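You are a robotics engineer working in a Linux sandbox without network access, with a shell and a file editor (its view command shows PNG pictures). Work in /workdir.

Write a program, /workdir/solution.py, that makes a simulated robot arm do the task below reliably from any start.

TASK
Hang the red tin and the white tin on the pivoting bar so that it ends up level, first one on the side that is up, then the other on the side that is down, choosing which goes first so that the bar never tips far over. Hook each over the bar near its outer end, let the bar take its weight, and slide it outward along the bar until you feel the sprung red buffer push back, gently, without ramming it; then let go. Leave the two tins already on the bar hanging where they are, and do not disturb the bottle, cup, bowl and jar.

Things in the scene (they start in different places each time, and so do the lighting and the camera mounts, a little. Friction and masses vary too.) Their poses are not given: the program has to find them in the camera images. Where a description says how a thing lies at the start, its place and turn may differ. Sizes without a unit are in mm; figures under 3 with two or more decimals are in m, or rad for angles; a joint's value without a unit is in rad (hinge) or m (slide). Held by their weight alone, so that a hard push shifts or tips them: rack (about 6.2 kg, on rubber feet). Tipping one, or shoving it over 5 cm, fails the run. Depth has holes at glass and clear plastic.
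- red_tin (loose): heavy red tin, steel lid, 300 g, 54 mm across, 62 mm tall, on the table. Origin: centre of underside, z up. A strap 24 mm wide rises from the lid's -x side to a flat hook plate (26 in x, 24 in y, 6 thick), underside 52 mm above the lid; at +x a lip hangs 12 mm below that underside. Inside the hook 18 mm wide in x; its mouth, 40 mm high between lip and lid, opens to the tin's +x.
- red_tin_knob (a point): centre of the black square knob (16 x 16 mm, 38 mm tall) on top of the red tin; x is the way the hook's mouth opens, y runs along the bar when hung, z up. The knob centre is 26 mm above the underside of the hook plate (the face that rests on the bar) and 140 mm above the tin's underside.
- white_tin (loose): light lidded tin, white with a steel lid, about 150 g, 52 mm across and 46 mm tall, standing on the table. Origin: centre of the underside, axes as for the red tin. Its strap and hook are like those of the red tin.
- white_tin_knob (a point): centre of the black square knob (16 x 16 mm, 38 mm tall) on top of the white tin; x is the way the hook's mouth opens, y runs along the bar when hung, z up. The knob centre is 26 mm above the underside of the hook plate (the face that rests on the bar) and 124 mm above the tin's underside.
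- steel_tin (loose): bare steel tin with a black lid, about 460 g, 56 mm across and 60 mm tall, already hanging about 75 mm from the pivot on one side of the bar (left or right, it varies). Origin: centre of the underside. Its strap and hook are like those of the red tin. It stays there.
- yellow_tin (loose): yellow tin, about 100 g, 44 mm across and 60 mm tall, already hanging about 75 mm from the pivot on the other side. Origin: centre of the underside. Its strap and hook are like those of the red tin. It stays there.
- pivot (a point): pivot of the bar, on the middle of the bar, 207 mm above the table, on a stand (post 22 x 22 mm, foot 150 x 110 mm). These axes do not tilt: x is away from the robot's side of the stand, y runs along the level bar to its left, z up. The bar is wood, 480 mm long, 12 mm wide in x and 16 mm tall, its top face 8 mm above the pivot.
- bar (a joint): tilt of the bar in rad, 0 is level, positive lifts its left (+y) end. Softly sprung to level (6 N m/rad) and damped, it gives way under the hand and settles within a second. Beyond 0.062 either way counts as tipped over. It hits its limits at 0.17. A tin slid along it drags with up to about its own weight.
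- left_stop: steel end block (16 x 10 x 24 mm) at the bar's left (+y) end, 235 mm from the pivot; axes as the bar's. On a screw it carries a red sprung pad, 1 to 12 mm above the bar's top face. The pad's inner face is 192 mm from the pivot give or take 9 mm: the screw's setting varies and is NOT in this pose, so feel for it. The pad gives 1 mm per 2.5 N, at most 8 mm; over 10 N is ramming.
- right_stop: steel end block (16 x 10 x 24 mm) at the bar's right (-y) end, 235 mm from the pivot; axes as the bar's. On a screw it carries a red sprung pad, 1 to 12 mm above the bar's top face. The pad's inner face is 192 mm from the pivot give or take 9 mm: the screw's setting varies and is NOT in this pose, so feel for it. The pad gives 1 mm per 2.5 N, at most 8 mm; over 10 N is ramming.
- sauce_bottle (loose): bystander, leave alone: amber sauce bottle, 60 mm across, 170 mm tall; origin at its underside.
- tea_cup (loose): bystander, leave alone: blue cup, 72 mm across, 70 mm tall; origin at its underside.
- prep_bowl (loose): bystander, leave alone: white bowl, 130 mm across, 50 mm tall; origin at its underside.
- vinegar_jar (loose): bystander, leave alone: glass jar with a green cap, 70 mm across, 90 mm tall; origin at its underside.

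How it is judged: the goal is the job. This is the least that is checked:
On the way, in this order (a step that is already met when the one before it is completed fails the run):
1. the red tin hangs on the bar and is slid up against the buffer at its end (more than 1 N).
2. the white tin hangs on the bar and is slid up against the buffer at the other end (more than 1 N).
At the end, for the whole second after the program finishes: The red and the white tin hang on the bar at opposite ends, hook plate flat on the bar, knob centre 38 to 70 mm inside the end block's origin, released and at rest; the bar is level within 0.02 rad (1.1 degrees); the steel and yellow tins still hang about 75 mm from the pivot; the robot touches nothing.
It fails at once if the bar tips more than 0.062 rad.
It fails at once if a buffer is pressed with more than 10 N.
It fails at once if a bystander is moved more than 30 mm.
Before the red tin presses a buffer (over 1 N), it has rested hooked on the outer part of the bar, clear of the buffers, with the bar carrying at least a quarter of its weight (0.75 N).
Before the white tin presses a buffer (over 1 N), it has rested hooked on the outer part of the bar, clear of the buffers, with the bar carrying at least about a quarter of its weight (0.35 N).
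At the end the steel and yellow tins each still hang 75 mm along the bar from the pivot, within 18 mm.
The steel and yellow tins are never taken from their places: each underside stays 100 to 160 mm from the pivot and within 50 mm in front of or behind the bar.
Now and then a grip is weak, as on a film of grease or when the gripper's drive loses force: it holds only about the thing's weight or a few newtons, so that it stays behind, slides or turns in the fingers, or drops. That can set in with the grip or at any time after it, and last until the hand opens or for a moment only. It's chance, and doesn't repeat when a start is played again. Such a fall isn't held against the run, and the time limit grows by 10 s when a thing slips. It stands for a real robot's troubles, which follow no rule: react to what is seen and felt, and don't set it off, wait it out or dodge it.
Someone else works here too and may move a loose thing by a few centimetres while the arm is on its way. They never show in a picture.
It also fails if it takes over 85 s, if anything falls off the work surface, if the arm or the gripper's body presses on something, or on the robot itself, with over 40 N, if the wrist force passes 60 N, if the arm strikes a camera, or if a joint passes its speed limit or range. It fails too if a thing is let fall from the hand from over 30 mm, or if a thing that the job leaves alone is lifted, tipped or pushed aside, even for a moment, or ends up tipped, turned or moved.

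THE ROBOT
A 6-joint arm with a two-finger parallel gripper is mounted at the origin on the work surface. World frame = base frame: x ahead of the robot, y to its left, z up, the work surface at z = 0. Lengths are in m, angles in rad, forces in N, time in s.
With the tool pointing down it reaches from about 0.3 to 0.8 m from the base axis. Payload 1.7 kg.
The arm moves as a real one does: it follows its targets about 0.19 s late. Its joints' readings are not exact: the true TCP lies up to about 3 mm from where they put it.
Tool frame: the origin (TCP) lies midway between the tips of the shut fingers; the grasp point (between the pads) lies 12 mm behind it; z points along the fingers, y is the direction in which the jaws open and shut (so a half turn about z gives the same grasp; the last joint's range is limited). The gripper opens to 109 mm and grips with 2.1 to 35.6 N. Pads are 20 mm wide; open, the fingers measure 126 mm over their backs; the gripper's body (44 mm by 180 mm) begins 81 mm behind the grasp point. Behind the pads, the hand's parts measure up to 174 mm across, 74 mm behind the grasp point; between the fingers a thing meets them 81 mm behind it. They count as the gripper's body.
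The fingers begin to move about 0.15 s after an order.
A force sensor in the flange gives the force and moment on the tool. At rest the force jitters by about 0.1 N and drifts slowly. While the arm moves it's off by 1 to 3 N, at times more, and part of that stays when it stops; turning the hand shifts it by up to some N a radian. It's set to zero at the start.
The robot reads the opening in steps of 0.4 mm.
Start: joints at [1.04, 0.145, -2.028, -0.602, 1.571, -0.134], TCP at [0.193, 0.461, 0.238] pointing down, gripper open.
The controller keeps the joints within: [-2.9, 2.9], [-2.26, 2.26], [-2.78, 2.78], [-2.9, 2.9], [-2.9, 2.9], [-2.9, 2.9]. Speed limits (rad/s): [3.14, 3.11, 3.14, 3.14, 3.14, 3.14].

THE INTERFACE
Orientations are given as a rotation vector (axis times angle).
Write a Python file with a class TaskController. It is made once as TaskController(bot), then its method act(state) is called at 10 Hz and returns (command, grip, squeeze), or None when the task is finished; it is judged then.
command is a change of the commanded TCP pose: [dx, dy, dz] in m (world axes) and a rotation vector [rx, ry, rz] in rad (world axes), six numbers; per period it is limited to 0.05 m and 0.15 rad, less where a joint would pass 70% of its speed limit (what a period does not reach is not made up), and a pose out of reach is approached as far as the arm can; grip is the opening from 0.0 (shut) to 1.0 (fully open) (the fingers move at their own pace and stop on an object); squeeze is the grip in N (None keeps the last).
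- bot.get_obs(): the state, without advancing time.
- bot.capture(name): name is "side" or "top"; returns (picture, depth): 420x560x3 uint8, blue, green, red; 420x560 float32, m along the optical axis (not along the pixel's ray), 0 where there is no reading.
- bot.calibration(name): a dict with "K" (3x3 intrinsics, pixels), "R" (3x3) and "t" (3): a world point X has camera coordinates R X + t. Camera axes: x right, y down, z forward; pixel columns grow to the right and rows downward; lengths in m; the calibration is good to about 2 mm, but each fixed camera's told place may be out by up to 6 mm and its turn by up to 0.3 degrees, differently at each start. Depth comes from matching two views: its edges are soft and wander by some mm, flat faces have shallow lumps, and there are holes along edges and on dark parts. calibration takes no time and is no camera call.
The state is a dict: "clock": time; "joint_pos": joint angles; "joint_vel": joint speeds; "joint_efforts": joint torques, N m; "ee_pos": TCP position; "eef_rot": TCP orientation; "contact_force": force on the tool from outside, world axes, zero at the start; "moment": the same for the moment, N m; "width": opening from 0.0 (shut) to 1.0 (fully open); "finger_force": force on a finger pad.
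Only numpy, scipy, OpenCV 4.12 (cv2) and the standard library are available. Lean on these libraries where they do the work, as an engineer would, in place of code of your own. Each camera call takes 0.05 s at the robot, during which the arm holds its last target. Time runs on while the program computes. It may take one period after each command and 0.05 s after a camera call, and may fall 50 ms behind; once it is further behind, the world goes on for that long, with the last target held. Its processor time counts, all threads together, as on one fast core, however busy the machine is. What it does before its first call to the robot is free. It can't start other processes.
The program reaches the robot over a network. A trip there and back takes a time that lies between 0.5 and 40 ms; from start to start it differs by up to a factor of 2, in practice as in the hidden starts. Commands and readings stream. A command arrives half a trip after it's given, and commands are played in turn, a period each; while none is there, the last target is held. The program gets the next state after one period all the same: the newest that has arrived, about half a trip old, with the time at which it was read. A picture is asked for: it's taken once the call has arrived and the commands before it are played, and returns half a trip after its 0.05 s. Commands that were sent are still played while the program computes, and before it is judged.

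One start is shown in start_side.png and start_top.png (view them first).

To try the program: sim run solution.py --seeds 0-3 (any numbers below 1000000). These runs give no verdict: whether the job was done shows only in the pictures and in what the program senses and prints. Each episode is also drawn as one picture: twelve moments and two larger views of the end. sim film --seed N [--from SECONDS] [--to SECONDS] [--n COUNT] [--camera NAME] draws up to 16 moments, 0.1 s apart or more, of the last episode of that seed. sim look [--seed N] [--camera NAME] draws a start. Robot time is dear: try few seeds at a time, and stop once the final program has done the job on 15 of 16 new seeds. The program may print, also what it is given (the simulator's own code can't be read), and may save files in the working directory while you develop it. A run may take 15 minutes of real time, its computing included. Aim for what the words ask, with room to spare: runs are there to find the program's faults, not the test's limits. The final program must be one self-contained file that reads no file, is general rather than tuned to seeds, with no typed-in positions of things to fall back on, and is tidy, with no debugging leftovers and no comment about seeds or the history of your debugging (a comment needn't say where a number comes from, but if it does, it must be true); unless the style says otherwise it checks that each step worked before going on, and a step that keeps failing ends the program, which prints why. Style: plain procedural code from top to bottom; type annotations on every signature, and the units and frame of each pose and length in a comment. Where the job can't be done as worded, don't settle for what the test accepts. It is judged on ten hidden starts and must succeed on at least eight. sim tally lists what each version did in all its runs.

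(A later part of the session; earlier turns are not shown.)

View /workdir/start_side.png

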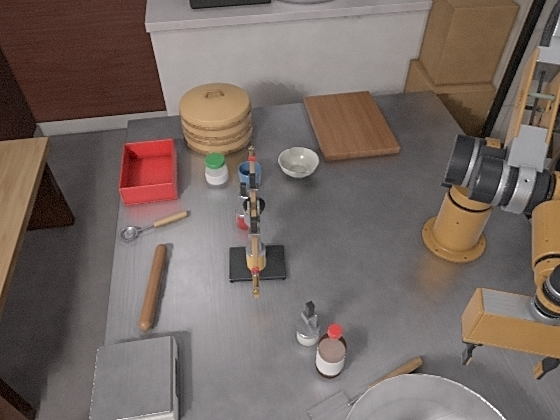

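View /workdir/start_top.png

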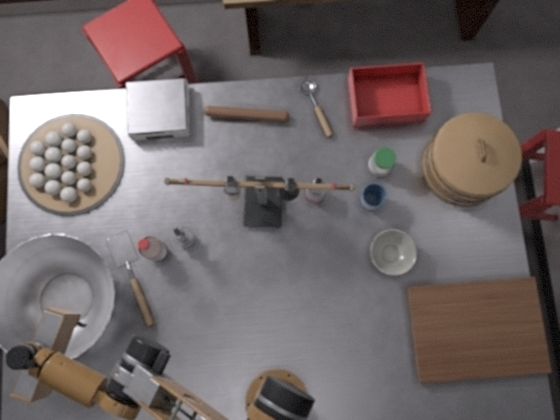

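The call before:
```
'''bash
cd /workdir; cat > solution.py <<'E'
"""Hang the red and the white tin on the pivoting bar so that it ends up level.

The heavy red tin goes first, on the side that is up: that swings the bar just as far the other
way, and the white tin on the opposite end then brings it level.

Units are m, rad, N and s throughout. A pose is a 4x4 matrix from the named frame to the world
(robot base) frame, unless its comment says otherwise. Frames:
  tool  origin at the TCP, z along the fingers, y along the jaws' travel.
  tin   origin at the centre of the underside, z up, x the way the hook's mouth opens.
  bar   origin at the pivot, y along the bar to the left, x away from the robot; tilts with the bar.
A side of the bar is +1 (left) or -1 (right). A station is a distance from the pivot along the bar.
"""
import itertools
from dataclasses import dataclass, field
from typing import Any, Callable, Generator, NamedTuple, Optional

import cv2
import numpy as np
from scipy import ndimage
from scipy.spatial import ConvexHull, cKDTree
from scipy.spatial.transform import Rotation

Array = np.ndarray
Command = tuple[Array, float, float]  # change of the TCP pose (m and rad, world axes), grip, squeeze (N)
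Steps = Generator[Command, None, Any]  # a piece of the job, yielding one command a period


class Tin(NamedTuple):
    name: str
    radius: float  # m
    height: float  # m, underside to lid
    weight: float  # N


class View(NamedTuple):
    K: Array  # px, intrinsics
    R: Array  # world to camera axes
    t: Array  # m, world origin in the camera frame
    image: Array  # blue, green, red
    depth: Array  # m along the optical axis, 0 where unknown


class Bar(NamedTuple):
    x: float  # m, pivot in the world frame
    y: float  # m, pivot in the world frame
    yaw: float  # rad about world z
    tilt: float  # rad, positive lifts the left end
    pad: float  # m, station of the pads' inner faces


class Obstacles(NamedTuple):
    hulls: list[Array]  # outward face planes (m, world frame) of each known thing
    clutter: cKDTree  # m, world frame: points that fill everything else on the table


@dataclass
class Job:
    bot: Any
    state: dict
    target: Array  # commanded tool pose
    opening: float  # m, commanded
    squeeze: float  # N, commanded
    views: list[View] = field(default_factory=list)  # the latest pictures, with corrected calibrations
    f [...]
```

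            darker = step_across(log_image.mean(-1), pixels[:, knob] - low, normals[knob], 1.2)
            strength[:, knob] += 0.5 * np.tanh(darker / 0.3)
            free = 1 - sample(cover, pixels)
            votes += np.sum(strength * free, 1)
            weights += free.sum(1)
    return votes / weights


def best_fit(views: list[View], covers: list[Array], tin: Tin, frames: list[Array], offsets: Array,
             bonus: Any = 0.0) -> tuple[Array, float]:
    """The tin pose, out of some poses moved by each offset (m, world axes), with the best score plus bonus."""
    table = np.array([tin_scores(views, covers, tin, frame, offsets) for frame in frames])
    row, column = np.unravel_index(np.argmax(table + bonus), table.shape)
    return pose(offsets[column]) @ frames[row], float(table[row, column])


def colours_fit(views: list[View], covers: list[Array], tin: Tin, frame: Array) -> bool:
    """Whether what is uncovered of a tin at a pose has a grey lid, and a wall that is red just if the tin is."""
    walls, lids = [], []
    for view, cover in zip(views, covers):
        eye = place(np.linalg.inv(frame), -view.R.T @ view.t)
        turn, share = grid(np.arctan2(eye[1], eye[0]) + span(1.0, 0.1), np.linspace(0.2, 0.7, 5)).T
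        wall = np.c_[tin.radius * np.cos(turn), tin.radius * np.sin(turn), share * tin.height]
        lid = grid(span(0.015, 0.003), span(0.015, 0.003), [tin.height])
        for points, colours in ((wall, walls), (lid, lids)):
            pixels = project(view, place(frame, points))[None]
            colours.extend(sample(view.image, pixels)[sample(cover, pixels) < 0.5])
    if not walls or not lids:
        return False
    red = np.percentile(redness(np.array(walls)), 85) > 0.075
    return bool(red == (tin is RED) and abs(np.median(warmth(np.array(lids)))) < 0.035)


def slim_things(views: list[View], covers: list[Array]) -> Array:
    """Places on the table (m, world frame) within reach where the depth shows something of a tin's size."""
    points, cell = np.concatenate([cloud(view, cover) for view, cover in zip(views, covers)]), 0.005  # cell in m
    edges = (np.arange(0.0, 0.9, cell), np.arange(-0.9, 0.9, cell))
    body, hook = (np.minimum(np.histogram2d(*points[(points[:, 2] > low) & (points[:, 2] < high), :2].T, edges)[0], 6)
                  for low, high in ((0.03, 0.085), (0.085, 0.16)))
    distance = np.hypot(*np.meshgrid(span(0.06, cell), span(0.06, cell)))
    around = 1.5 * ((distance > 0.045) & (distance <= 0.06))
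    votes = cv2.filter2D(body, -1, (distance < 0.03) - around) + cv2.filter2D(hook, -1, 3 * (distance < 0.018) - around)
    votes = cv2.GaussianBlur(votes, (0, 0), 1.0)
    peaks = np.argwhere((votes == ndimage.maximum_filter(votes, 11)) & (votes > 60))
    peaks = peaks[np.argsort(-votes[tuple(peaks.T)])]
    places = np.c_[edges[0][peaks[:, 0]] + cell / 2, edges[1][peaks[:, 1]] + cell / 2, np.zeros(len(peaks))]
    reach = np.linalg.norm(places, axis=1)
    return places[(reach > 0.26) & (reach < 0.8)][:6]


def find_tin(views: list[View], covers: list[Array], tin: Tin, places: Array, known: Optional[Array]) -> Optional[Array]:
    """Pose of a tin standing at one of the places (m, world frame) or near its known pose, if it is in sight.

    The square knob gives the heading only up to quarter turns, and the steel strap hardly shows against the
    table, so the quarter turn nearest the known heading, or else with the mouth away from the robot, is favoured.
    """
    heading = 0.0 if known is None else yaw_of(known)  # rad
    coarse, fine = grid(span(0.012, 0.002), span(0.012, 0.002), [0]), grid(span(0.003, 0.001), span(0.003, 0.001), [0])
    if known is not None:
        places = [known[:3, 3]] + [p for p in places if 0.01 < np.linalg.norm(p - known[:3, 3]) < 0.15]
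    fits = [best_fit(views, covers, tin, [pose(p, yaw=heading)], coarse) for p in places]
    fits = [fit for fit in fits if fit[1] > 0.09 and colours_fit(views, covers, tin, fit[0])]
    if not fits:
        return None
    frame = max(fits, key=lambda fit: fit[1])[0]
    if known is not None and np.linalg.norm(frame[:3, 3] - known[:3, 3]) < 0.006:
        return best_fit(views, covers, tin, [frame], fine)[0]
    frame = best_fit(views, covers, tin, [frame @ pose(yaw=turn) for turn in span(0.72, 0.12)], fine)[0]
    turns = grid(np.arange(-1, 2) * np.pi / 2, span(0.08, 0.04)).sum(1)
    bonus = 0.1 * np.cos(yaw_of(frame) + turns - heading)[:, None]
    return best_fit(views, covers, tin, [frame @ pose(yaw=turn) for turn in turns], fine / 3, bonus)[0]


def find_clutter(views: list[View], known: list[Array]) -> cKDTree:
    """Points (m, world frame) that fill whatever stands on the table apart from the known solids."""
    points = np.concatenate([cloud(view, cover_of(view, known, 5)) for view in views])
    points = points[(points[:, 2] > 0.025) & (points[:, 2] < 0.19) & (np.hypot(*points[:, :2].T) < 0.95)]
    cells, counts = np.unique(np.round(points / 0.01).astype(int), axis=0, return_counts=True)
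    cells = cells[counts >= 4]
    necks = cells[cells[:, 2] > 13]  # under a bottle's cap there are shoulders that the depth does not show
    cells = np.concatenate([cells] + [necks + shift for shift in grid((-1, 0, 1), (-1, 0, 1), [0])])
    columns = np.concatenate([cells[cells[:, 2] >= level] * (1, 1, 0) + (0, 0, level) for level in range(1, 20)])
    return cKDTree(np.unique(columns, axis=0) * 0.01)


# ---------------------------------------------------------------- planning

def fixed_solids(job: Job) -> list[Array]:
    """The rack and everything that hangs on it; m in the world frame."""
    frame = bar_pose(job.bar, job.bar.tilt)
    return rack_solids(job.bar) + [s for tin, spot in job.hung.items() for s in tin_hulls(tin, frame @ spot)]


def obstacles_of(job: Job, but: Optional[Tin] = None) -> Obstacles:
    """Everything that must not be touched, but for one tin."""
    solids = fixed_solids(job) + [s for tin, frame in job.standing.items() if tin is not but for s in tin_hulls(tin, frame)]
    return Obstacles([np.unique(ConvexHull(s.reshape(-1, 3)).equations.round(6), axis=0) for s in solids], job.clutter)


def moving_points(opening: float, tin: Optional[Tin] = None, hold: Optional[Array] = None) -> Array:
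    """Points (m, tool frame) over the hand at an opening (m), and over a tin held at a tool pose in its frame."""
    fingers = np.array([-1, 1]) * (opening / 2 + 0.009)
    points = [grid(span(0.022, 0.022), span(0.09, 0.018), (-0.086, -0.11, -0.135, -0.16, -0.182)),
              grid((-0.01, 0.01), fingers, np.linspace(-0.075, 0.0, 6))]
    if tin is not None:
        body = drum(tin.radius, np.linspace(0, tin.height, 4))[:, ::2].reshape(-1, 3)
        hook = grid((-0.013, 0.013), (-PLATE_HALF, PLATE_HALF), tin.height + np.linspace(0.015, 0.058, 4))
        points.append(place(np.linalg.inv(hold), np.r_[body, hook]))
    return np.concatenate(points)


def clearance(obstacles: Obstacles, moving: Array, tools: list[Array]) -> Array:
    """For each tool pose, the gap (m) from the obstacles to the moving points (m, tool frame) and the wrist link.

    It is -1 where the arm cannot take the pose with room to spare from its limits, itself and the table.
    """
    points, able = [], []
    for tool in tools:
        joints, angles = arm_at(tool)
        points.append(np.r_[np.linspace(joints[2], joints[3], 5), place(tool, moving)])
        able.append(-2.66 < angles[2] < -0.5 and angles[3] > -2.72 and joints[2, 2] > 0.10
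                    and np.hypot(*joints[2, :2]) > 0.155)
    radii = np.r_[0.065, 0.05, 0.04, 0.04, 0.04, np.zeros(len(moving))]  # m
    points = np.concatenate(points)
    gaps = np.full(len(points), 0.1)
    low = points[:, 2] < 0.27
    gaps[low] = np.minimum(0.1, obstacles.clutter.query(points[low], distance_upper_bound=0.1)[0] - 0.005)
    for planes in obstacles.hulls:
        gaps = np.minimum(gaps, (planes[:, :3] @ points.T + planes[:, 3:]).max(0))
    return np.where(able, (gaps.reshape(len(tools), -1) - radii).min(1), -1.0)


def route(obstacles: Obstacles, moving: Array, start: Array, goal: Array, low: bool) -> Optional[list[Array]]:
    """Tool poses to pass from start to goal: sideways, up, across, down and sideways, each only as needed.

    The moving points are in the tool frame (m). With low set, a way near the table is preferred.
    """
    ends, checked = np.array([start[:3, 3], goal[:3, 3]]), {}
    end_gaps = np.maximum(clearance(obstacles, moving, [start, goal]), 0.0)

    def clear(a: Array, b: Array) -> bool:
        """Whether the straight way between two tool poses is clear; less room is asked near tight ends."""
        key = a.tobytes() + b.tobytes()
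        if key not in checked:
            way = change(a, b)
            count = int(np.linalg.norm(way[:3]) / 0.015 + np.linalg.norm(way[3:]) / 0.15) + 2
            tools = between(a, b, np.linspace(0, 1, count))
            away = np.linalg.norm(np.array(tools)[:, None, :3, 3] - ends, axis=2)
            wanted = np.minimum(0.014, (end_gaps - 0.003 + 0.1 * away).min(1))
            checked[key] = bool(np.all(clearance(obstacles, moving, tools) > wanted))
        return checked[key]

    if not low and clear(start, goal):
        return [goal]
    shifts = grid((0.0, -0.04, -0.09, 0.05), (0.0, -0.07, 0.07), [0.0])  # m, world axes
    levels = np.unique(np.r_[ends[:, 2], ends[:, 2].max() + np.array([0.06, 0.11, 0.16])])  # m, world z of the TCP
    options = []
    for out, back, level in itertools.product(shifts, shifts, levels):
        first, last = ends[0] + out, ends[1] + back
        legs = np.array([np.linalg.norm(out), abs(level - first[2]), abs(level - last[2]), np.linalg.norm(back)])
        across = np.linalg.norm((first - last)[:2]) * (1 + 5 * low * (level - levels[0]))
        options.append((legs.sum() + across + 0.05 * np.sum(legs > 1e-3), out, back, level))
    for _, out, back, level in sorted(options, key=lambda option: option[0]):
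        first, last = pose(out) @ start, pose(back) @ goal
        up, over = pose((0, 0, level - first[2, 3])) @ first, pose((0, 0, level - last[2, 3])) @ last
        if clear(start, first) and clear(last, goal) and clear(first, up) and clear(over, last) and clear(up, over):
            return [first, up, over, last, goal]
    return None


def first_station(bar: Bar) -> float:
    """Station (m) at which a tin is hooked on."""
    return bar.pad - PLATE_HALF - SLIDE_LENGTH


def hanging_poses(job: Job, tin: Tin, side: int) -> list[Array]:
    """The tin's poses in front of the bar, hooked over it, and at the buffer with the bar weighed down."""
    frame, station = bar_pose(job.bar, job.bar.tilt), first_station(job.bar)
    return [frame @ on_bar(tin, side, station, ENTRY_LIFT, ENTRY_GAP), frame @ on_bar(tin, side, station),
            frame @ on_bar(tin, side, station + SLIDE_LENGTH, -0.016)]


def choose_grasp(job: Job, obstacles: Obstacles, tin: Tin, frame: Array, side: int, twists: Any) -> Optional[tuple]:
    """Lean and twist (rad) of the best grasp of a tin at a pose, and whether it can be hung on a side with it.

    A hand that leans toward the robot leaves the hook in view of the cameras, and reaches under the bar.
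    """
    hand, choices = moving_points(WORK_OPENING), []
    hanging = hanging_poses(job, tin, side)
    for twist in twists:
        for lean in np.arange(-0.45, 0.91, 0.15):
            hold = grasp_on(tin, lean, twist)
            tool = frame @ hold
            gap = clearance(obstacles, hand, [tool, backed_off(tool), pose((0, 0, CARRY_HEIGHT)) @ tool]).min()
            if gap > 0.006:
                at_bar = [spot @ hold for spot in hanging]
                at_bar = [at_bar[0], backed_off(at_bar[2])]
                hangs = twist == 0 and clearance(obstacles, hand, at_bar).min() > 0.003
                cost = abs(lean - 0.45) + 60 * max(0.0, 0.018 - gap) + abs(twist) + 3 * (not hangs)
                choices.append((cost, lean, twist, hangs))
        if choices and twist == 0:
            break
    return min(choices)[1:] if choices else None


def in_the_way(job: Job, frame: Array, side: int) -> bool:
    """Whether the white tin standing at a pose would hinder hanging the red tin on a side."""
    spots = np.array([spot[:2, 3] for spot in hanging_poses(job, RED, side)])
    return bool(np.linalg.norm(spots - frame[:2, 3], axis=1).min() < RED.radius + 0.018 + 0.016)


def free_spots(job: Job, tin: Tin, side: int) -> Generator[Array, None, None]:
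    """Poses on the table in front of the bar, nearest first, from which the held tin can be taken and hung on a side."""
    obstacles, here = obstacles_of(job, tin), job.target @ np.linalg.inv(job.hold)
    places = place(bar_pose(job.bar, 0.0), grid(np.arange(-0.22, -0.06, 0.025), span(0.24, 0.03), [-PIVOT_HEIGHT]))
    laden = moving_points(WORK_OPENING, tin, job.hold)
    for spot in places[np.argsort(np.linalg.norm(places - here[:3, 3], axis=1))]:
        frame = pose(spot, yaw=job.bar.yaw)
        if tin is WHITE and RED not in job.hung and in_the_way(job, frame, -side):
            continue
        if clearance(obstacles, laden, [frame @ job.hold, backed_off(frame @ job.hold)]).min() > 0.016:
            grasp = choose_grasp(job, obstacles, tin, frame, side, [0.0])
            if grasp and grasp[2]:
                yield frame


# ---------------------------------------------------------------- moving and sensing

def tool_pose(state: dict) -> Array:
    """The tool pose that the robot reports."""
    tool = pose(state["ee_pos"])
    tool[:3, :3] = Rotation.from_rotvec(state["eef_rot"]).as_matrix()
    return tool


def width(job: Job) -> float:
    """Opening (m) that the gripper reports."""
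    return job.state["width"] * FULL_OPENING


def command(job: Job, tool: Array) -> Steps:
    """Send one period's target (a tool pose), then check that the held tin is still there."""
    way, job.target = change(job.target, tool), tool
    yield way, job.opening / FULL_OPENING, job.squeeze
    if job.held is not None and width(job) < KNOB_WIDTH / 2:
        tin, job.held = job.held, None
        raise Setback(f"the {tin.name} slipped out of the fingers")


def wait(job: Job, seconds: float) -> Steps:
    for _ in range(round(seconds / PERIOD)):
        yield from command(job, job.target)


def settle(job: Job) -> Steps:
    """Wait until the arm has come to rest."""
    for _ in range(12):
        before = job.state["ee_pos"]
        yield from wait(job, PERIOD)
        lag = np.linalg.norm(job.state["ee_pos"] - job.target[:3, 3])
        if np.linalg.norm(job.state["ee_pos"] - before) < 0.0004 and lag < 0.002:
            return


def move(job: Job, goal: Array, speed: float, stop: Optional[Callable[[], bool]] = None) -> Steps:
    """Move straight to a tool pose at a mean speed (m/s), easing in and out; return whether stop ended it early."""
    start, way = job.target, change(job.target, goal)
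    length, angle = np.linalg.norm(way[:3]), np.linalg.norm(way[3:])
    if length < 2e-4 and angle < 2e-3:
        return False
    joint_travel = 8 * abs(np.diff([arm_at(t)[1] for t in between(start, goal, np.linspace(0, 1, 9))], axis=0)).max()
    seconds = max(length / speed, np.sqrt(4 * length), angle / 0.7, joint_travel / 1.2, 2 * PERIOD)
    share = np.linspace(0, 1, int(np.ceil(seconds / PERIOD)) + 1)[1:]
    force = job.state["contact_force"]
    for tool in between(start, goal, share ** 2 * (3 - 2 * share)):
        yield from command(job, tool)
        bumped = np.linalg.norm(job.state["contact_force"] - force) > 12
        if bumped or (stop is not None and stop()):
            yield from command(job, tool_pose(job.state))
            if bumped:
                raise Setback("the hand ran into something")
            return True
    return False


def travel(job: Job, goal: Array, waypoints: Optional[list[Array]] = None) -> Steps:
    """Go to a tool pose around the obstacles, or through the given tool poses, and come to rest."""
    laden = job.held is not None
    moving = moving_points(job.opening if not laden else KNOB_WIDTH, job.held, job.hold)
    waypoints = waypoints or route(obstacles_of(job), moving, job.target, goal, laden)
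    if waypoints is None:
        raise Setback("there is no clear way to go")
    for tool in waypoints:
        yield from move(job, tool, 0.2 if laden else 0.28)
    yield from settle(job)


def set_jaws(job: Job, opening: float, squeeze: float) -> Steps:
    """Drive the jaws toward an opening (m) with a squeeze (N), and wait until they stop."""
    job.opening, job.squeeze = opening, squeeze
    yield from wait(job, 0.3)
    for _ in range(12):
        before = width(job)
        yield from wait(job, PERIOD)
        if abs(width(job) - before) < 0.0005 or abs(width(job) - opening) < 0.002:
            return


def push_along(job: Job, point: Array, direction: Array) -> float:
    """The force (N), plus an offset, on a point (m, tool frame) against a world direction.

    It is read from the moment, which the long hand makes far steadier than the force reading.
    """
    tool = tool_pose(job.state)
    lever = np.cross(tool[:3, :3] @ (point + (0, 0, SENSOR_BEHIND_TCP)), direction)
    return float(-job.state["moment"] @ lever / (lever @ lever))


def capture(job: Job, frames: int = 1) -> None:
    """Put the mean of some new frames of each camera into the views."""
    for index, name in enumerate(CAMERAS):
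        images, depths = (np.array(stack, np.float32) for stack in zip(*[job.bot.capture(name) for _ in range(frames)]))
        depth = depths.sum(0) / np.maximum(1, np.count_nonzero(depths, 0))
        job.views[index] = job.views[index]._replace(image=images.mean(0), depth=depth)
    job.state = job.bot.get_obs()


def look(job: Job, search: float = 2.0, gain: float = 0.6) -> None:
    """Take pictures and correct the cameras by where the hand shows, within a search range (px)."""
    capture(job)
    job.views = [aimed_at_hand(view, tool_pose(job.state), width(job), search, gain) for view in job.views]


def robot_solids(job: Job) -> list[Array]:
    """The robot as it stands now; m in the world frame."""
    return arm_solids(tool_pose(job.state), width(job))


def update_tins(job: Job, views: list[View], robot: list[Array], tins: list[Tin]) -> list[Tin]:
    """Look for tins on the table, past the robot's solids (m, world frame); note and return those seen."""
    covers = [cover_of(view, fixed_solids(job)[1:] + robot) for view in views]
    places = slim_things(views, covers)
    found = {tin: find_tin(views, covers, tin, places, job.standing.get(tin)) for tin in tins}
    job.standing.update({tin: frame for tin, frame in found.items() if frame is not None})
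    return [tin for tin in tins if found[tin] is not None]


def update_tilt(job: Job) -> None:
    """Measure the bar's tilt in new pictures."""
    capture(job)
    hiding = robot_solids(job)
    if job.held is not None:
        hiding += tin_hulls(job.held, tool_pose(job.state) @ np.linalg.inv(job.hold))[1:]
    job.bar = job.bar._replace(tilt=bar_tilt(job, hiding))


def update_hold(job: Job) -> None:
    """See in the side camera how the tin sits between the jaws: off centre, slid down or swung."""
    look(job)
    tin, tool, views = job.held, tool_pose(job.state), job.views[:1]
    covers = [cover_of(views[0], fixed_solids(job)[1:] + robot_solids(job))]
    frame, knob = tool @ np.linalg.inv(job.hold), pose((0, 0, tin.height + GRASP_ABOVE_LID))
    swings, shifts = span(0.18, 0.06), grid(span(0.0075, 0.0015), [0], np.arange(-0.022, 0.005, 0.002))  # rad; m, tin axes
    frames = [frame @ knob @ pose(pitch=swing) @ np.linalg.inv(knob) for swing in swings]
    bonus = -0.15 * abs(swings)[:, None] - 1.0 * abs(shifts[:, 2])
    seen, _ = best_fit(views, covers, tin, frames, shifts @ frame[:3, :3].T, bonus)
    shifts = grid(span(0.0015, 0.00025), [0], span(0.001, 0.001))
    seen, score = best_fit(views, covers, tin, [seen], shifts @ frame[:3, :3].T)
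    if score > 0.07:
        sunk = frame[2, 3] - seen[2, 3]  # m; the camera reads height less well than the robot does
        job.hold = np.linalg.inv(pose((0, 0, sunk if abs(sunk) < 0.004 else 0.0)) @ seen) @ tool


# ---------------------------------------------------------------- the job

def survey(job: Job) -> Steps:
    """Picture the table, show the hand to the cameras to correct them, and find everything."""
    for name in CAMERAS:
        told = job.bot.calibration(name)
        job.views.append(View(told["K"], told["R"], told["t"], np.empty(0), np.empty(0)))
    capture(job, 2)
    first, robot = list(job.views), robot_solids(job)
    job.opening = WORK_OPENING
    yield from move(job, pose((0.49, 0.08, 0.31), roll=np.pi, pitch=-0.5), 0.32)  # above anything on the table
    yield from settle(job)
    look(job, search=8.0, gain=1.0)
    job.first_views = [view._replace(R=now.R, t=now.t) for view, now in zip(first, job.views)]
    job.bar = job.first_bar = find_bar(job.first_views)
    seen = update_tins(job, job.first_views, robot, [RED, WHITE])
    if len(seen) < 2:
        raise Failure("the two loose tins are not both in sight")
    tins = [solid for tin, frame in job.standing.items() for solid in tin_hulls(tin, frame)]
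    job.clutter = find_clutter(job.first_views, rack_solids(job.bar)[1:] + robot + tins)


def search_for(job: Job, tin: Tin) -> Steps:
    """Find a tin on the table again, taking the arm out of the cameras' way if need be."""
    for aside in (None, 0.38, -0.38):  # m, world y
        if aside is not None:
            yield from travel(job, pose((0.30, aside, 0.33), roll=np.pi))
        capture(job)
        if update_tins(job, job.views, robot_solids(job), [tin]):
            return
    raise Failure(f"the {tin.name} is not standing anywhere in sight")


def approach(job: Job, tin: Tin, side: int) -> Steps:
    """Bring the open hand to hover at the tin, following it if it is moved; return the chosen grasp."""
    job.opening = WORK_OPENING
    for _ in range(ATTEMPTS):
        frame = job.standing[tin]
        grasp = choose_grasp(job, obstacles_of(job, tin), tin, frame, side, [0.0, 0.2, -0.2, 0.4, -0.4, 0.6, -0.6])
        if grasp is None:
            raise Failure(f"there is no room to take hold of the {tin.name}")
        yield from travel(job, backed_off(frame @ grasp_on(tin, *grasp[:2])))
        look(job)
        if tin not in update_tins(job, job.views, robot_solids(job), list(job.standing)):
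            yield from search_for(job, tin)
        elif np.linalg.norm(job.standing[tin][:3, 3] - frame[:3, 3]) < 0.008:
            return grasp
    raise Failure(f"the {tin.name} does not stay where it is seen")


def pinch(job: Job, tool: Array) -> Steps:
    """Close lightly on the knob at a tool pose; return how far (rad) its faces are turned from the jaws'."""
    yield from move(job, tool, 0.07)
    yield from settle(job)
    yield from set_jaws(job, 0.0, LIGHT_SQUEEZE)
    if not 0.8 * KNOB_WIDTH < width(job) < 1.5 * KNOB_WIDTH:
        raise Setback("the fingers missed the knob")
    return max(0.0, np.arcsin(min(1.0, (width(job) + 0.0002) / (np.sqrt(2) * KNOB_WIDTH))) - np.pi / 4)


def pick(job: Job, tin: Tin, side: int) -> Steps:
    """Take the tin by its knob and lift it off the table; return whether it can be hung on a side as it is held."""
    lean, twist, hangs = yield from approach(job, tin, side)
    frame, hold = job.standing[tin], grasp_on(tin, lean, twist)
    skew = yield from pinch(job, frame @ hold)
    if hangs and skew > 0.09:  # the width tells how far the knob is turned but not which way
        first_skew, hand, obstacles = skew, moving_points(RELEASE_OPENING), obstacles_of(job, tin)
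        for turned in (frame @ pose(yaw=first_skew), frame @ pose(yaw=-first_skew)):
            if skew > 0.09 and clearance(obstacles, hand, [turned @ hold])[0] > 0.005:
                yield from set_jaws(job, RELEASE_OPENING, LIGHT_SQUEEZE)
                frame = job.standing[tin] = turned
                skew = yield from pinch(job, frame @ hold)
    job.squeeze = FIRM_SQUEEZE
    yield from wait(job, 0.2)
    job.held, job.hold = tin, np.linalg.inv(job.standing.pop(tin)) @ tool_pose(job.state)
    yield from move(job, pose((0, 0, CARRY_HEIGHT)) @ job.target, 0.06)
    return hangs and skew <= 0.13


def let_go(job: Job) -> Steps:
    """Open the jaws and draw the hand back."""
    job.held = None
    yield from set_jaws(job, RELEASE_OPENING, LIGHT_SQUEEZE)
    yield from move(job, backed_off(job.target), 0.1)


def set_down(job: Job, side: int) -> Steps:
    """Stand the held tin on a free spot from which it can be hung on a side."""
    tin, obstacles = job.held, obstacles_of(job)
    for frame in itertools.islice(free_spots(job, tin, side), 4):
        above = pose((0, 0, CARRY_HEIGHT)) @ frame @ job.hold
        waypoints = route(obstacles, moving_points(KNOB_WIDTH, tin, job.hold), job.target, above, True)
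        if waypoints:
            break
    else:
        raise Failure(f"there is no free spot for the {tin.name}")
    yield from travel(job, above, waypoints)
    job.squeeze, load = 2 * LIGHT_SQUEEZE, job.state["contact_force"][2]
    yield from move(job, frame @ job.hold, 0.025, lambda: job.state["contact_force"][2] - load > tin.weight + 2.5)
    yield from settle(job)
    job.standing[tin] = frame
    yield from let_go(job)


def hook_on(job: Job, tin: Tin, side: int) -> Steps:
    """Carry the held tin to the bar and pass its hook over it."""
    yield from travel(job, hanging_poses(job, tin, side)[0] @ job.hold)
    update_hold(job)
    first = job.first_views[0]._replace(R=job.views[0].R, t=job.views[0].t)
    start = job.bar._replace(tilt=job.first_bar.tilt)
    job.bar = job.bar._replace(x=job.bar.x + bar_offset(first, start, side))
    job.hold = job.hold @ np.linalg.inv(tool_pose(job.state)) @ job.target  # allows for the arm's standing error
    entry, inward = hanging_poses(job, tin, side)[0], bar_pose(job.bar, 0.0)[:3, 0]
    yield from move(job, entry @ job.hold, 0.05)
    hook = place(np.linalg.inv(job.hold), (0, 0, tin.height + PLATE_ABOVE_LID - ENTRY_LIFT))  # m, tool frame
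    rest = push_along(job, hook, inward)
    goal = entry @ pose((ENTRY_GAP, 0, 0)) @ job.hold
    yield from move(job, goal, 0.04, lambda: push_along(job, hook, inward) - rest > 2.5)
    yield from settle(job)
    short = (goal[:3, 3] - job.target[:3, 3]) @ inward  # m
    if short > 0.008:
        yield from move(job, entry @ job.hold, 0.04)
        raise Setback("the hook met the bar instead of passing over it")
    if short > 0.0002 or push_along(job, hook, inward) - rest > 1.0:  # the strap touches the bar
        job.hold = np.linalg.inv(entry @ pose((ENTRY_GAP + 0.003, 0, 0))) @ job.target
        yield from move(job, entry @ pose((ENTRY_GAP, 0, 0)) @ job.hold, 0.02)


def tilt_under(tin: Tin, side: int, station: float, share: float, unloaded: float) -> float:
    """Tilt (rad) of the bar, from its unloaded tilt (rad), with a share of the tin's weight at a station (m)."""
    return unloaded - side * share * tin.weight * station / BAR_STIFFNESS


def seat(job: Job, tin: Tin, side: int, unloaded: float) -> Steps:
    """Lower the hooked tin in stages, watching the bar give from its unloaded tilt (rad), until it bears most of it."""
    station = first_station(job.bar)
    loaded = tilt_under(tin, side, station, 0.85, unloaded)
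    wanted = side * (unloaded - loaded) * station  # m that the bar should sink under the hook
    frame, lift = bar_pose(job.bar, unloaded), ENTRY_LIFT  # lift in m, of the plate above the unloaded bar
    while lift > -wanted - 0.008:
        lift -= min(0.011, max(lift + wanted, 0.004))
        yield from move(job, frame @ on_bar(tin, side, station, lift) @ job.hold, 0.04)
        yield from settle(job)
        update_tilt(job)
        sunk = side * (unloaded - job.bar.tilt) * station  # m
        if sunk < 0.003:
            continue
        if sunk + lift > 0.007:
            update_hold(job)
            plate = place(np.linalg.inv(bar_pose(job.bar, job.bar.tilt)) @ tool_pose(job.state) @ np.linalg.inv(job.hold),
                          (0, 0, tin.height + PLATE_ABOVE_LID))  # m, bar frame
            if plate[2] - BAR_TOP > 0.006:
                break
        job.hold = np.linalg.inv(frame @ on_bar(tin, side, station, -sunk)) @ job.target
        yield from move(job, bar_pose(job.bar, loaded) @ on_bar(tin, side, station) @ job.hold, 0.02)
        yield from settle(job)
        update_tilt(job)
        return
    job.bar = job.bar._replace(tilt=unloaded)
    for gap in (0.0, ENTRY_GAP):
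        yield from move(job, frame @ on_bar(tin, side, station, ENTRY_LIFT, gap) @ job.hold, 0.04)
    raise Setback("the hook did not seat on the bar")


def slide_to_buffer(job: Job, tin: Tin, side: int) -> Steps:
    """Slide the hung tin outward until the buffer pushes back, then ease off; return the station (m) it ends at."""
    start, outward = job.target, side * bar_pose(job.bar, job.bar.tilt)[:3, 1]
    plate = place(np.linalg.inv(job.hold), (0, 0, tin.height + PLATE_ABOVE_LID))  # m, tool frame
    hooked = side * place(np.linalg.inv(bar_pose(job.bar, job.bar.tilt)) @ start, plate)[1]  # m, station
    to_pad, slid, drags = job.bar.pad - PLATE_HALF - hooked, 0.0, []  # m, m, N
    while slid < to_pad + 0.012:
        slid += PERIOD * (0.012 if slid < to_pad - 0.007 else 0.004)
        yield from command(job, pose(slid * outward) @ start)
        push = push_along(job, plate, outward)
        if len(drags) >= 9 and push - np.median(drags[4:]) > BUFFER_PUSH:
            break
        drags.append(push)
    else:
        raise Setback("no buffer was felt")
    drag = np.median(drags[4:])
    yield from wait(job, 0.4)
    press = push_along(job, plate, outward) - drag
    if press < 1.2:
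        raise Setback("the buffer did not keep pushing back")
    slid -= press / PAD_STIFFNESS
    yield from move(job, pose(slid * outward) @ start, 0.01)
    print(f"{tin.name}: felt the buffer push back with {press:.1f} N")
    return hooked + slid


def hand_over(job: Job, tin: Tin, side: int, station: float, unloaded: float) -> Steps:
    """Lower the tin at a station (m) until the bar, from its unloaded tilt (rad), bears nearly all of it; let go."""
    yield from settle(job)
    update_tilt(job)
    rest = np.clip(job.bar.tilt - tilt_under(tin, side, station, 0.93, unloaded), -0.03, 0.03)  # rad
    if side * rest > 0:
        frame = bar_pose(job.bar, job.bar.tilt)
        yield from move(job, frame @ pose(roll=-rest) @ np.linalg.inv(frame) @ job.target, 0.01)
        yield from settle(job)
    yield from let_go(job)
    yield from settle(job)
    update_tilt(job)
    if abs(job.bar.tilt - tilt_under(tin, side, station, 1.0, unloaded)) > 0.02:
        raise Setback(f"the bar does not show the {tin.name}'s weight")
    job.hung[tin] = on_bar(tin, side, station)


def regain(job: Job, tin: Tin, side: int, unloaded: float) -> Steps:
    """After a setback with the hand empty, find the tin; return whether it is held again, hanging on the bar."""
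    lost = job.target @ np.linalg.inv(job.hold) if tin not in job.standing else job.standing[tin]
    yield from let_go(job)
    yield from settle(job)
    update_tilt(job)
    station = side * place(np.linalg.inv(bar_pose(job.bar, job.bar.tilt)) @ lost, (0, 0, tin.height + PLATE_ABOVE_LID))[1]
    if tin not in job.standing and side * (job.bar.tilt - tilt_under(tin, side, first_station(job.bar), 0.5, unloaded)) < 0:
        job.hold = grasp_on(tin, np.arcsin(job.hold[0, 2]))
        yield from pinch(job, bar_pose(job.bar, job.bar.tilt) @ on_bar(tin, side, station) @ job.hold)
        job.held, job.squeeze = tin, FIRM_SQUEEZE
        loaded = bar_pose(job.bar, tilt_under(tin, side, first_station(job.bar), 0.85, unloaded))
        yield from move(job, loaded @ on_bar(tin, side, first_station(job.bar)) @ job.hold, 0.02)
        yield from settle(job)
        update_tilt(job)
        return True
    job.bar = job.bar._replace(tilt=unloaded)
    job.standing[tin] = pose((*lost[:2, 3], 0.0), yaw=yaw_of(lost))
    yield from search_for(job, tin)
    return False


def fetch(job: Job, tin: Tin, side: int) -> Steps:
    """Pick up the tin so that it can be hung on a side, first moving it into the open if need be."""
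    for _ in range(ATTEMPTS):
        if (yield from pick(job, tin, side)):
            return
        yield from set_down(job, side)
    raise Failure(f"the {tin.name} cannot be held square")


def clear_the_way(job: Job, side: int) -> Steps:
    """Move the white tin if it stands where the red tin has to hang on a side."""
    for _ in range(ATTEMPTS):
        if not in_the_way(job, job.standing[WHITE], side):
            return
        try:
            yield from pick(job, WHITE, -side)
            yield from set_down(job, -side)
        except Setback as setback:
            print(f"white tin: {setback}; trying again")
            if job.held is not None:
                yield from set_down(job, -side)
            else:
                yield from regain(job, WHITE, -side, job.bar.tilt)
    raise Failure("the white tin could not be moved out of the way")


def hang(job: Job, tin: Tin, side: int) -> Steps:
    """Hang a tin against the buffer on a side of the bar."""
    unloaded, seated = job.bar.tilt, False  # rad
    for attempt in range(ATTEMPTS):
        try:
            if attempt and job.held is None:
                seated = yield from regain(job, tin, side, unloaded)
            if job.held is None:
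                if tin is RED:
                    yield from clear_the_way(job, side)
                yield from fetch(job, tin, side)
            if not seated:
                yield from hook_on(job, tin, side)
                yield from seat(job, tin, side, unloaded)
                seated = True
            station = yield from slide_to_buffer(job, tin, side)
            yield from hand_over(job, tin, side, station, unloaded)
            return
        except Setback as setback:
            print(f"{tin.name}: {setback}")
    raise Failure(f"the {tin.name} could not be hung in {ATTEMPTS} attempts")


def whole_job(job: Job) -> Steps:
    try:
        yield from survey(job)
        up = int(np.sign(job.bar.tilt))
        yield from hang(job, RED, up)
        yield from hang(job, WHITE, -up)
        yield from wait(job, 1.5)
        update_tilt(job)
        if abs(job.bar.tilt) > 0.02:
            raise Failure(f"both tins hang, but the bar is tilted by {job.bar.tilt:.3f} rad")
        print(f"done: both tins hang and the bar is tilted by {job.bar.tilt:.3f} rad")
    except (Failure, Setback) as reason:
        print(f"stopped: {reason}")


class TaskController:
    def __init__(self, bot: Any) -> None:
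        state = bot.get_obs()
        self.job = Job(bot, state, tool_pose(state), FULL_OPENING, LIGHT_SQUEEZE)
        self.steps = whole_job(self.job)

    def act(self, state: dict) -> Optional[Command]:
        self.job.state = state
        return next(self.steps, None)
E
cat > dev/tail.py <<'E'

# ======== development wrapper
import pickle as _pk, inspect as _in, time as _tm, traceback as _tb
np.set_printoptions(precision=4,suppress=True,linewidth=200)
_J=[None]; _LOG=[]; _SH=[]; _STK=[]
def _t(): return _J[0].state['clock']
def _wrapg(n,info=None):
    f=globals()[n]
    def g(*a,**k):
        t0=_t(); _STK.append(n)
        try: r=yield from f(*a,**k)
        finally: _STK.pop()
        print('%5.1f-%5.1f %s%s -> %s %s'%(t0,_t(),' '*len(_STK),n,np.round(r,3) if r is not None else '',info(*a) if info else '')); return r
    globals()[n]=g
for _n in 'survey search_for approach pick set_down hook_on seat slide_to_buffer hand_over regain'.split(): _wrapg(_n)
_wrapg('pinch',lambda j,*a:'w %.1f'%(width(j)*1e3))
def _wrap(n,info):
    f=globals()[n]
    def g(*a,**k):
        t0=_tm.process_time(); pre=_J[0].hold; r=f(*a,**k); s=info(r,pre,*a)
        if s: print('%5.1f       %s. %s (%.2fs) %s'%(_t(),' '*len(_STK),n,_tm.process_time()-t0,s))
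        return r
    globals()[n]=g
_wrap('find_bar',lambda r,p,*a:str(np.array(r)))
_wrap('bar_offset',lambda r,p,*a:'%.1f'%(r*1e3))
def _tl(r,p,j):
    s='%.3f'%j.bar.tilt
    if j.held is not None:
        q=place(np.linalg.inv(bar_pose(j.bar,j.bar.tilt))@tool_pose(j.state)@np.linalg.inv(j.hold),(0,0,j.held.height+.052)); s+=' plate %s'%((q-(0,0,.008))*1e3).round(1)
    return s
_wrap('update_tilt',_tl)
_wrap('update_hold',lambda r,p,j:'moved %s pitch %.2f'%(((place(p@np.linalg.inv(j.hold),(0,0,.11))-(0,0,.11))*1e3).round(1),(p@np.linalg.inv(j.hold))[0,2]))
_wrap('update_tins',lambda r,p,j,*a:' '.join('%s %s %.0f'%(t.name,j.standing[t][:2,3],np.degrees(yaw_of(j.standing[t]))) for t in r) or 'none')
_wrap('route',lambda r,p,o,m,s,g,l:'NONE' if r is None else ('' if len(r)==1 else str(np.unique(np.round([q[:3,3] for q in r],3),axis=0).shape[0])+' legs maxz %.2f'%max(q[2,3] for q in r)))
_cap=capture
def capture(job,frames=1):
    _cap(job,frames)
    _SH.append(dict(st=job.state,stk=list(_STK),views=[(v.K,v.R,v.t,v.image.round().astype(np.uint8),v.depth.astype(np.float16)) for v in job.views],bar=job.bar and tuple(job.bar),hold=job.hold,held=job.held and job.held.name,standing={t.name:f for t,f in job.standing.items()}))
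_TC=TaskController
class TaskController(_TC):
    def act(s,st):
        _J[0]=s.job
        try: c=super().act(st)
        except Exception: print(_tb.format_exc()); c=None
        _LOG.append(dict(st,target=s.job.target,stk=list(_STK)))
        if c is not None and 'FAULT' in globals(): c=FAULT(s.job,c)
        if c is None or (st['clock']>83.5 and not hasattr(s,'sv')):
            s.sv=1; j=s.job
            nm='/workdir/data/g%d.pkl'%int(abs(j.bot.calibration('top')['t'][0])*1e7)
            _pk.dump(dict(log=_LOG,shots=_SH,first_bar=j.first_bar and tuple(j.first_bar),first=[(v.R,v.t) for v in j.first_views]),open(nm,'wb'))
            if c is None: print('FILE',nm)
        return c
E
cat > dev/go.sh <<'E'
#!/bin/bash
cd /workdir; cat solution.py dev/tail.py $2 > dev/dbg.py; sim run dev/dbg.py --seeds $1 | python3 dev/ren.py r v
E
chmod +x dev/go.sh
cat > dev/off.py <<'E'
import sys; sys.path.insert(0,'/workdir')
from common import loadh,load,pickle,time if 0 else None
E
cat > dev/off.py <<'E'
import sys,time; sys.path.insert(0,'/workdir')
from common import loadh,load,toolof
from solution import *
def mk(i):
    h=loadh(i); s0,s1,s2=h['shots'][:3]
    job=Job(None,s2['st'],tool_pose(s2['st']),.05,6)
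    for n in CAMERAS:
        c=h[n+'_cal']; v=View(c['K'],c['R'],c['t'],s2[n][0].astype(np.float32),s2[n][1])
        v=aimed_at_hand(v,tool_pose(s2['st']),s2['st']['width']*.109,8,1.); job.views.append(v)
        D=np.array([s0[n][1],s1[n][1]])
        job.first_views.append(v._replace(image=np.mean([s0[n][0],s1[n][0]],0).astype(np.float32),depth=(D.sum(0)/np.maximum(1,(D>0).sum(0))).astype(np.float32)))
    robot=arm_solids(tool_pose(s0['st']),.109); t0=time.process_time()
    job.bar=job.first_bar=find_bar(job.first_views); update_tins(job,job.first_views,robot,[RED,WHITE]); t1=time.process_time()
    job.clutter=find_clutter(job.first_views,rack_solids(job.bar)[1:]+robot+[s for t,f in job.standing.items() for s in tin_hulls(t,f)])
    job.tt=(t1-t0,time.process_time()-t1)
    return job
if __name__=='__main__':
  for i in range(20):
    job=mk(i); up=int(np.sign(job.bar.tilt)); print(i,np.round(job.tt,2),'way',in_the_way(job,job.standing[WHITE],up),'off',[round(bar_offset(job.first_views[0],job.bar,s)*1e3,1) for s in(1,-1)],'tilt',bar_tilt(job,robot_solids(job)))
    for tin,side in((RED,up),(WHITE,-up)):
        f=job.standing[tin]; t0=time.process_time(); g=choose_grasp(job,obstacles_of(job,tin),tin,f,side,[0.,.2,-.2,.4,-.4,.6,-.6]); t1=time.process_time()
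        o='   %s %s yaw %.0f rel %s grasp %s %.2fs'%(tin.name,f[:2,3].round(3),np.degrees(yaw_of(f)),place(np.linalg.inv(bar_pose(job.bar,0)),f[:3,3])[:2].round(3),g and np.round(g,2),t1-t0)
        if g:
            hold=grasp_on(tin,*g[:2]); r=route(obstacles_of(job),moving_points(.05),job.target,backed_off(f@hold),False); t2=time.process_time()
            r2=route(obstacles_of(job,tin),moving_points(.016,tin,hold),pose((0,0,.02))@f@hold,hanging_poses(job,tin,side)[0]@hold,True); t3=time.process_time()
            d=lambda r:r and (len(np.unique(np.round([q[:3,3] for q in r],3),axis=0)),round(float(r[len(r)//2][2,3]),2))
            o+=' to %s %.2fs carry %s %.2fs'%(d(r),t2-t1,d(r2),t3-t2)
        print(o)
E
cd dev; OMP_NUM_THREADS=1 python3 off.py
```

```text
0 [1.14 0.19] way False off [1.5, 1.0] tilt 0.044
   red tin [0.378 0.211] yaw 14 rel [-0.256  0.287] grasp [0.3 0.  1. ] 0.01s to (1, 0.19) 0.01s carry (3, 0.15) 0.03s
   white tin [ 0.441 -0.198] yaw 34 rel [-0.139 -0.11 ] grasp [0.45 0.   1.  ] 0.02s to (1, 0.17) 0.01s carry (4, 0.14) 0.04s
1 [1.22 0.25] way True off [-2.3, 1.2] tilt 0.044
   red tin [ 0.464 -0.068] yaw -23 rel [-0.145 -0.058] grasp [0.3 0.  1. ] 0.02s to (1, 0.19) 0.01s carry (4, 0.15) 0.09s
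   white tin [0.556 0.125] yaw 23 rel [-0.032  0.124] grasp None 0.09s
2 [1.24 0.24] way False off [2.8, 2.3] tilt 0.044
   red tin [0.518 0.049] yaw 18 rel [-0.045  0.143] grasp [0.6 0.  1. ] 0.02s to (1, 0.19) 0.01s carry (3, 0.16) 0.03s
   white tin [ 0.406 -0.209] yaw -37 rel [-0.128 -0.125] grasp [0.3 0.  1. ] 0.02s to (1, 0.18) 0.02s carry (3, 0.14) 0.04s
3 [1.38 0.26] way False off [2.8, 3.0] tilt 0.044
   red tin [ 0.469 -0.168] yaw -18 rel [-0.1   -0.228] grasp [0.45 0.   1.  ] 0.02s to (1, 0.19) 0.01s carry (4, 0.27) 0.40s
   white tin [0.4   0.205] yaw -21 rel [-0.16   0.147] grasp [0.45 0.   1.  ] 0.02s to (1, 0.17) 0.02s carry (3, 0.25) 0.24s
4 [1.26 0.21] way False off [1.5, 1.8] tilt 0.044
   red tin [0.447 0.069] yaw 7 rel [-0.132 -0.055] grasp [0.3 0.  1. ] 0.02s to (1, 0.19) 0.01s carry (4, 0.15) 0.07s
   white tin [ 0.595 -0.044] yaw 5 rel [ 0.027 -0.15 ] grasp [-0.45  0.    1.  ] 0.02s to (3, 0.31) 0.05s carry None 0.30s
5 [1.38 0.25] way False off [2.0, 2.0] tilt -0.044
   red tin [ 0.468 -0.144] yaw -25 rel [-0.169 -0.072] grasp [0.45 0.   1.  ] 0.03s to (1, 0.19) 0.02s carry (3, 0.16) 0.04s
   white tin [0.594 0.041] yaw 0 rel [-0.053  0.119] grasp [0.45 0.   1.  ] 0.03s to (1, 0.17) 0.02s carry (3, 0.14) 0.03s
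6 [1.27 0.28] way True off [2.0, 3.3] tilt -0.044
   red tin [0.428 0.197] yaw -21 rel [-0.201  0.224] grasp [0.45 0.   1.  ] 0.03s to (1, 0.19) 0.01s carry (4, 0.16) 0.09s
   white tin [ 0.568 -0.148] yaw -2 rel [-0.05  -0.117] grasp [0.45 0.   1.  ] 0.02s to (1, 0.17) 0.01s carry (4, 0.14) 0.28s
7 [1.25 0.27] way False off [1.5, 1.5] tilt 0.044
   red tin [0.553 0.066] yaw 25 rel [-0.131  0.109] grasp [0.45 0.   1.  ] 0.02s to (1, 0.19) 0.01s carry (3, 0.16) 0.03s
   white tin [ 0.397 -0.163] yaw -11 rel [-0.27  -0.129] grasp [0.15 0.   1.  ] 0.02s to (1, 0.18) 0.01s carry (3, 0.14) 0.04s
8 [1.25 0.28] way False off [1.0, 3.3] tilt -0.044
   red tin [0.42 0.13] yaw -2 rel [-0.184  0.101] grasp [0.3 0.  1. ] 0.02s to (1, 0.19) 0.01s carry (4, 0.15) 0.06s
   white tin [ 0.425 -0.104] yaw 9 rel [-0.197 -0.133] grasp [0.3 0.  1. ] 0.02s to (1, 0.18) 0.01s carry (4, 0.14) 0.07s
9 [1.28 0.29] way False off [0.5, 1.0] tilt -0.044
   red tin [0.503 0.093] yaw -9 rel [-0.133  0.068] grasp [0.45 0.   1.  ] 0.02s to (1, 0.19) 0.01s carry (5, 0.33) 0.59s
   white tin [ 0.538 -0.083] yaw 0 rel [-0.112 -0.11 ] grasp [0.45 0.   1.  ] 0.02s to (1, 0.17) 0.01s carry (3, 0.25) 0.74s
10 [1.35 0.26] way False off [1.0, 3.3] tilt 0.044
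   red tin [0.468 0.117] yaw -11 rel [-0.178  0.075] grasp [0.45 0.   1.  ] 0.02s to (1, 0.19) 0.01s carry (3, 0.16) 0.03s
   white tin [ 0.447 -0.105] yaw -21 rel [-0.176 -0.148] grasp [0.3 0.  1. ] 0.02s to (1, 0.18) 0.01s carry (3, 0.14) 0.04s
11 [1.16 0.23] way False off [1.2, 1.0] tilt -0.044
   red tin [0.554 0.114] yaw 9 rel [0.028 0.199] grasp [-0.45  0.    1.  ] 0.02s to (3, 0.31) 0.03s carry None 0.43s
   white tin [ 0.388 -0.183] yaw 25 rel [-0.097 -0.117] grasp [0.45 0.   1.  ] 0.02s to (3, 0.31) 0.04s carry (4, 0.25) 0.22s
12 [1.3  0.24] way False off [2.3, 2.5] tilt 0.044
   red tin [0.554 0.148] yaw 7 rel [-0.064  0.155] grasp [0.45 0.   1.  ] 0.02s to (1, 0.19) 0.01s carry (3, 0.16) 0.03s
   white tin [ 0.428 -0.029] yaw 11 rel [-0.176 -0.031] grasp [0.15 0.   1.  ] 0.02s to (1, 0.18) 0.01s carry (3, 0.14) 0.03s
13 [1.2  0.24] way False off [2.3, 1.8] tilt -0.044
   red tin [0.576 0.151] yaw 16 rel [-0.07  0.15] grasp [0.45 0.   1.  ] 0.02s to (1, 0.19) 0.01s carry (4, 0.16) 0.13s
   white tin [0.451 0.005] yaw -16 rel [-0.205  0.013] grasp [0.3 0.  1. ] 0.02s to (1, 0.18) 0.01s carry None 0.09s
14 [1.17 0.21] way False off [-0.5, 0.2] tilt -0.044
   red tin [ 0.514 -0.107] yaw -9 rel [-0.131 -0.102] grasp [0.45 0.   1.  ] 0.02s to (1, 0.19) 0.01s carry (3, 0.16) 0.03s
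   white tin [0.523 0.135] yaw 18 rel [-0.096  0.138] grasp [0.45 0.   1.  ] 0.02s to (1, 0.17) 0.01s carry (3, 0.14) 0.03s
15 [1.24 0.28] way False off [2.5, 1.8] tilt -0.044
   red tin [ 0.451 -0.064] yaw -11 rel [-0.067 -0.147] grasp [0.3 0.  1. ] 0.02s to (1, 0.19) 0.01s carry (3, 0.15) 0.03s
   white tin [ 0.441 -0.151] yaw -11 rel [-0.066 -0.234] grasp [0.3 0.  1. ] 0.02s to (1, 0.18) 0.01s carry (5, 0.31) 0.44s
16 [1.18 0.27] way False off [3.5, 1.0] tilt 0.044
   red tin [0.449 0.044] yaw 16 rel [-0.14   0.006] grasp [0.3 0.  1. ] 0.02s to (1, 0.19) 0.01s carry (4, 0.15) 0.06s
   white tin [ 0.507 -0.105] yaw 23 rel [-0.077 -0.141] grasp [0.45 0.   1.  ] 0.02s to (1, 0.17) 0.01s carry (3, 0.14) 0.03s
17 [1.23 0.27] way True off [0.2, -0.8] tilt -0.044
   red tin [0.455 0.162] yaw 14 rel [-0.161  0.182] grasp [0.45 0.   1.  ] 0.02s to (1, 0.19) 0.01s carry (4, 0.27) 0.24s
   white tin [ 0.525 -0.152] yaw -5 rel [-0.082 -0.129] grasp [0.45 0.   1.  ] 0.02s to (1, 0.17) 0.01s carry (4, 0.14) 0.11s
18 [1.18 0.25] way False off [2.0, 4.8] tilt -0.044
   red tin [0.535 0.076] yaw -9 rel [-0.14   0.102] grasp [0.45 0.   1.  ] 0.02s to (1, 0.19) 0.01s carry (5, 0.33) 0.66s
   white tin [ 0.538 -0.127] yaw -30 rel [-0.114 -0.099] grasp [0.45 0.   1.  ] 0.02s to (1, 0.17) 0.01s carry (4, 0.25) 0.15s
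19 [1.3  0.29] way False off [0.2, 0.8] tilt -0.044
   red tin [ 0.463 -0.086] yaw -14 rel [-0.04 -0.17] grasp [0.3 0.  1. ] 0.01s to (1, 0.19) 0.01s carry (3, 0.15) 0.03s
   white tin [0.404 0.228] yaw -5 rel [-0.138  0.134] grasp [0.45 0.   1.  ] 0.02s to (1, 0.17) 0.01s carry (3, 0.14) 0.03s
```

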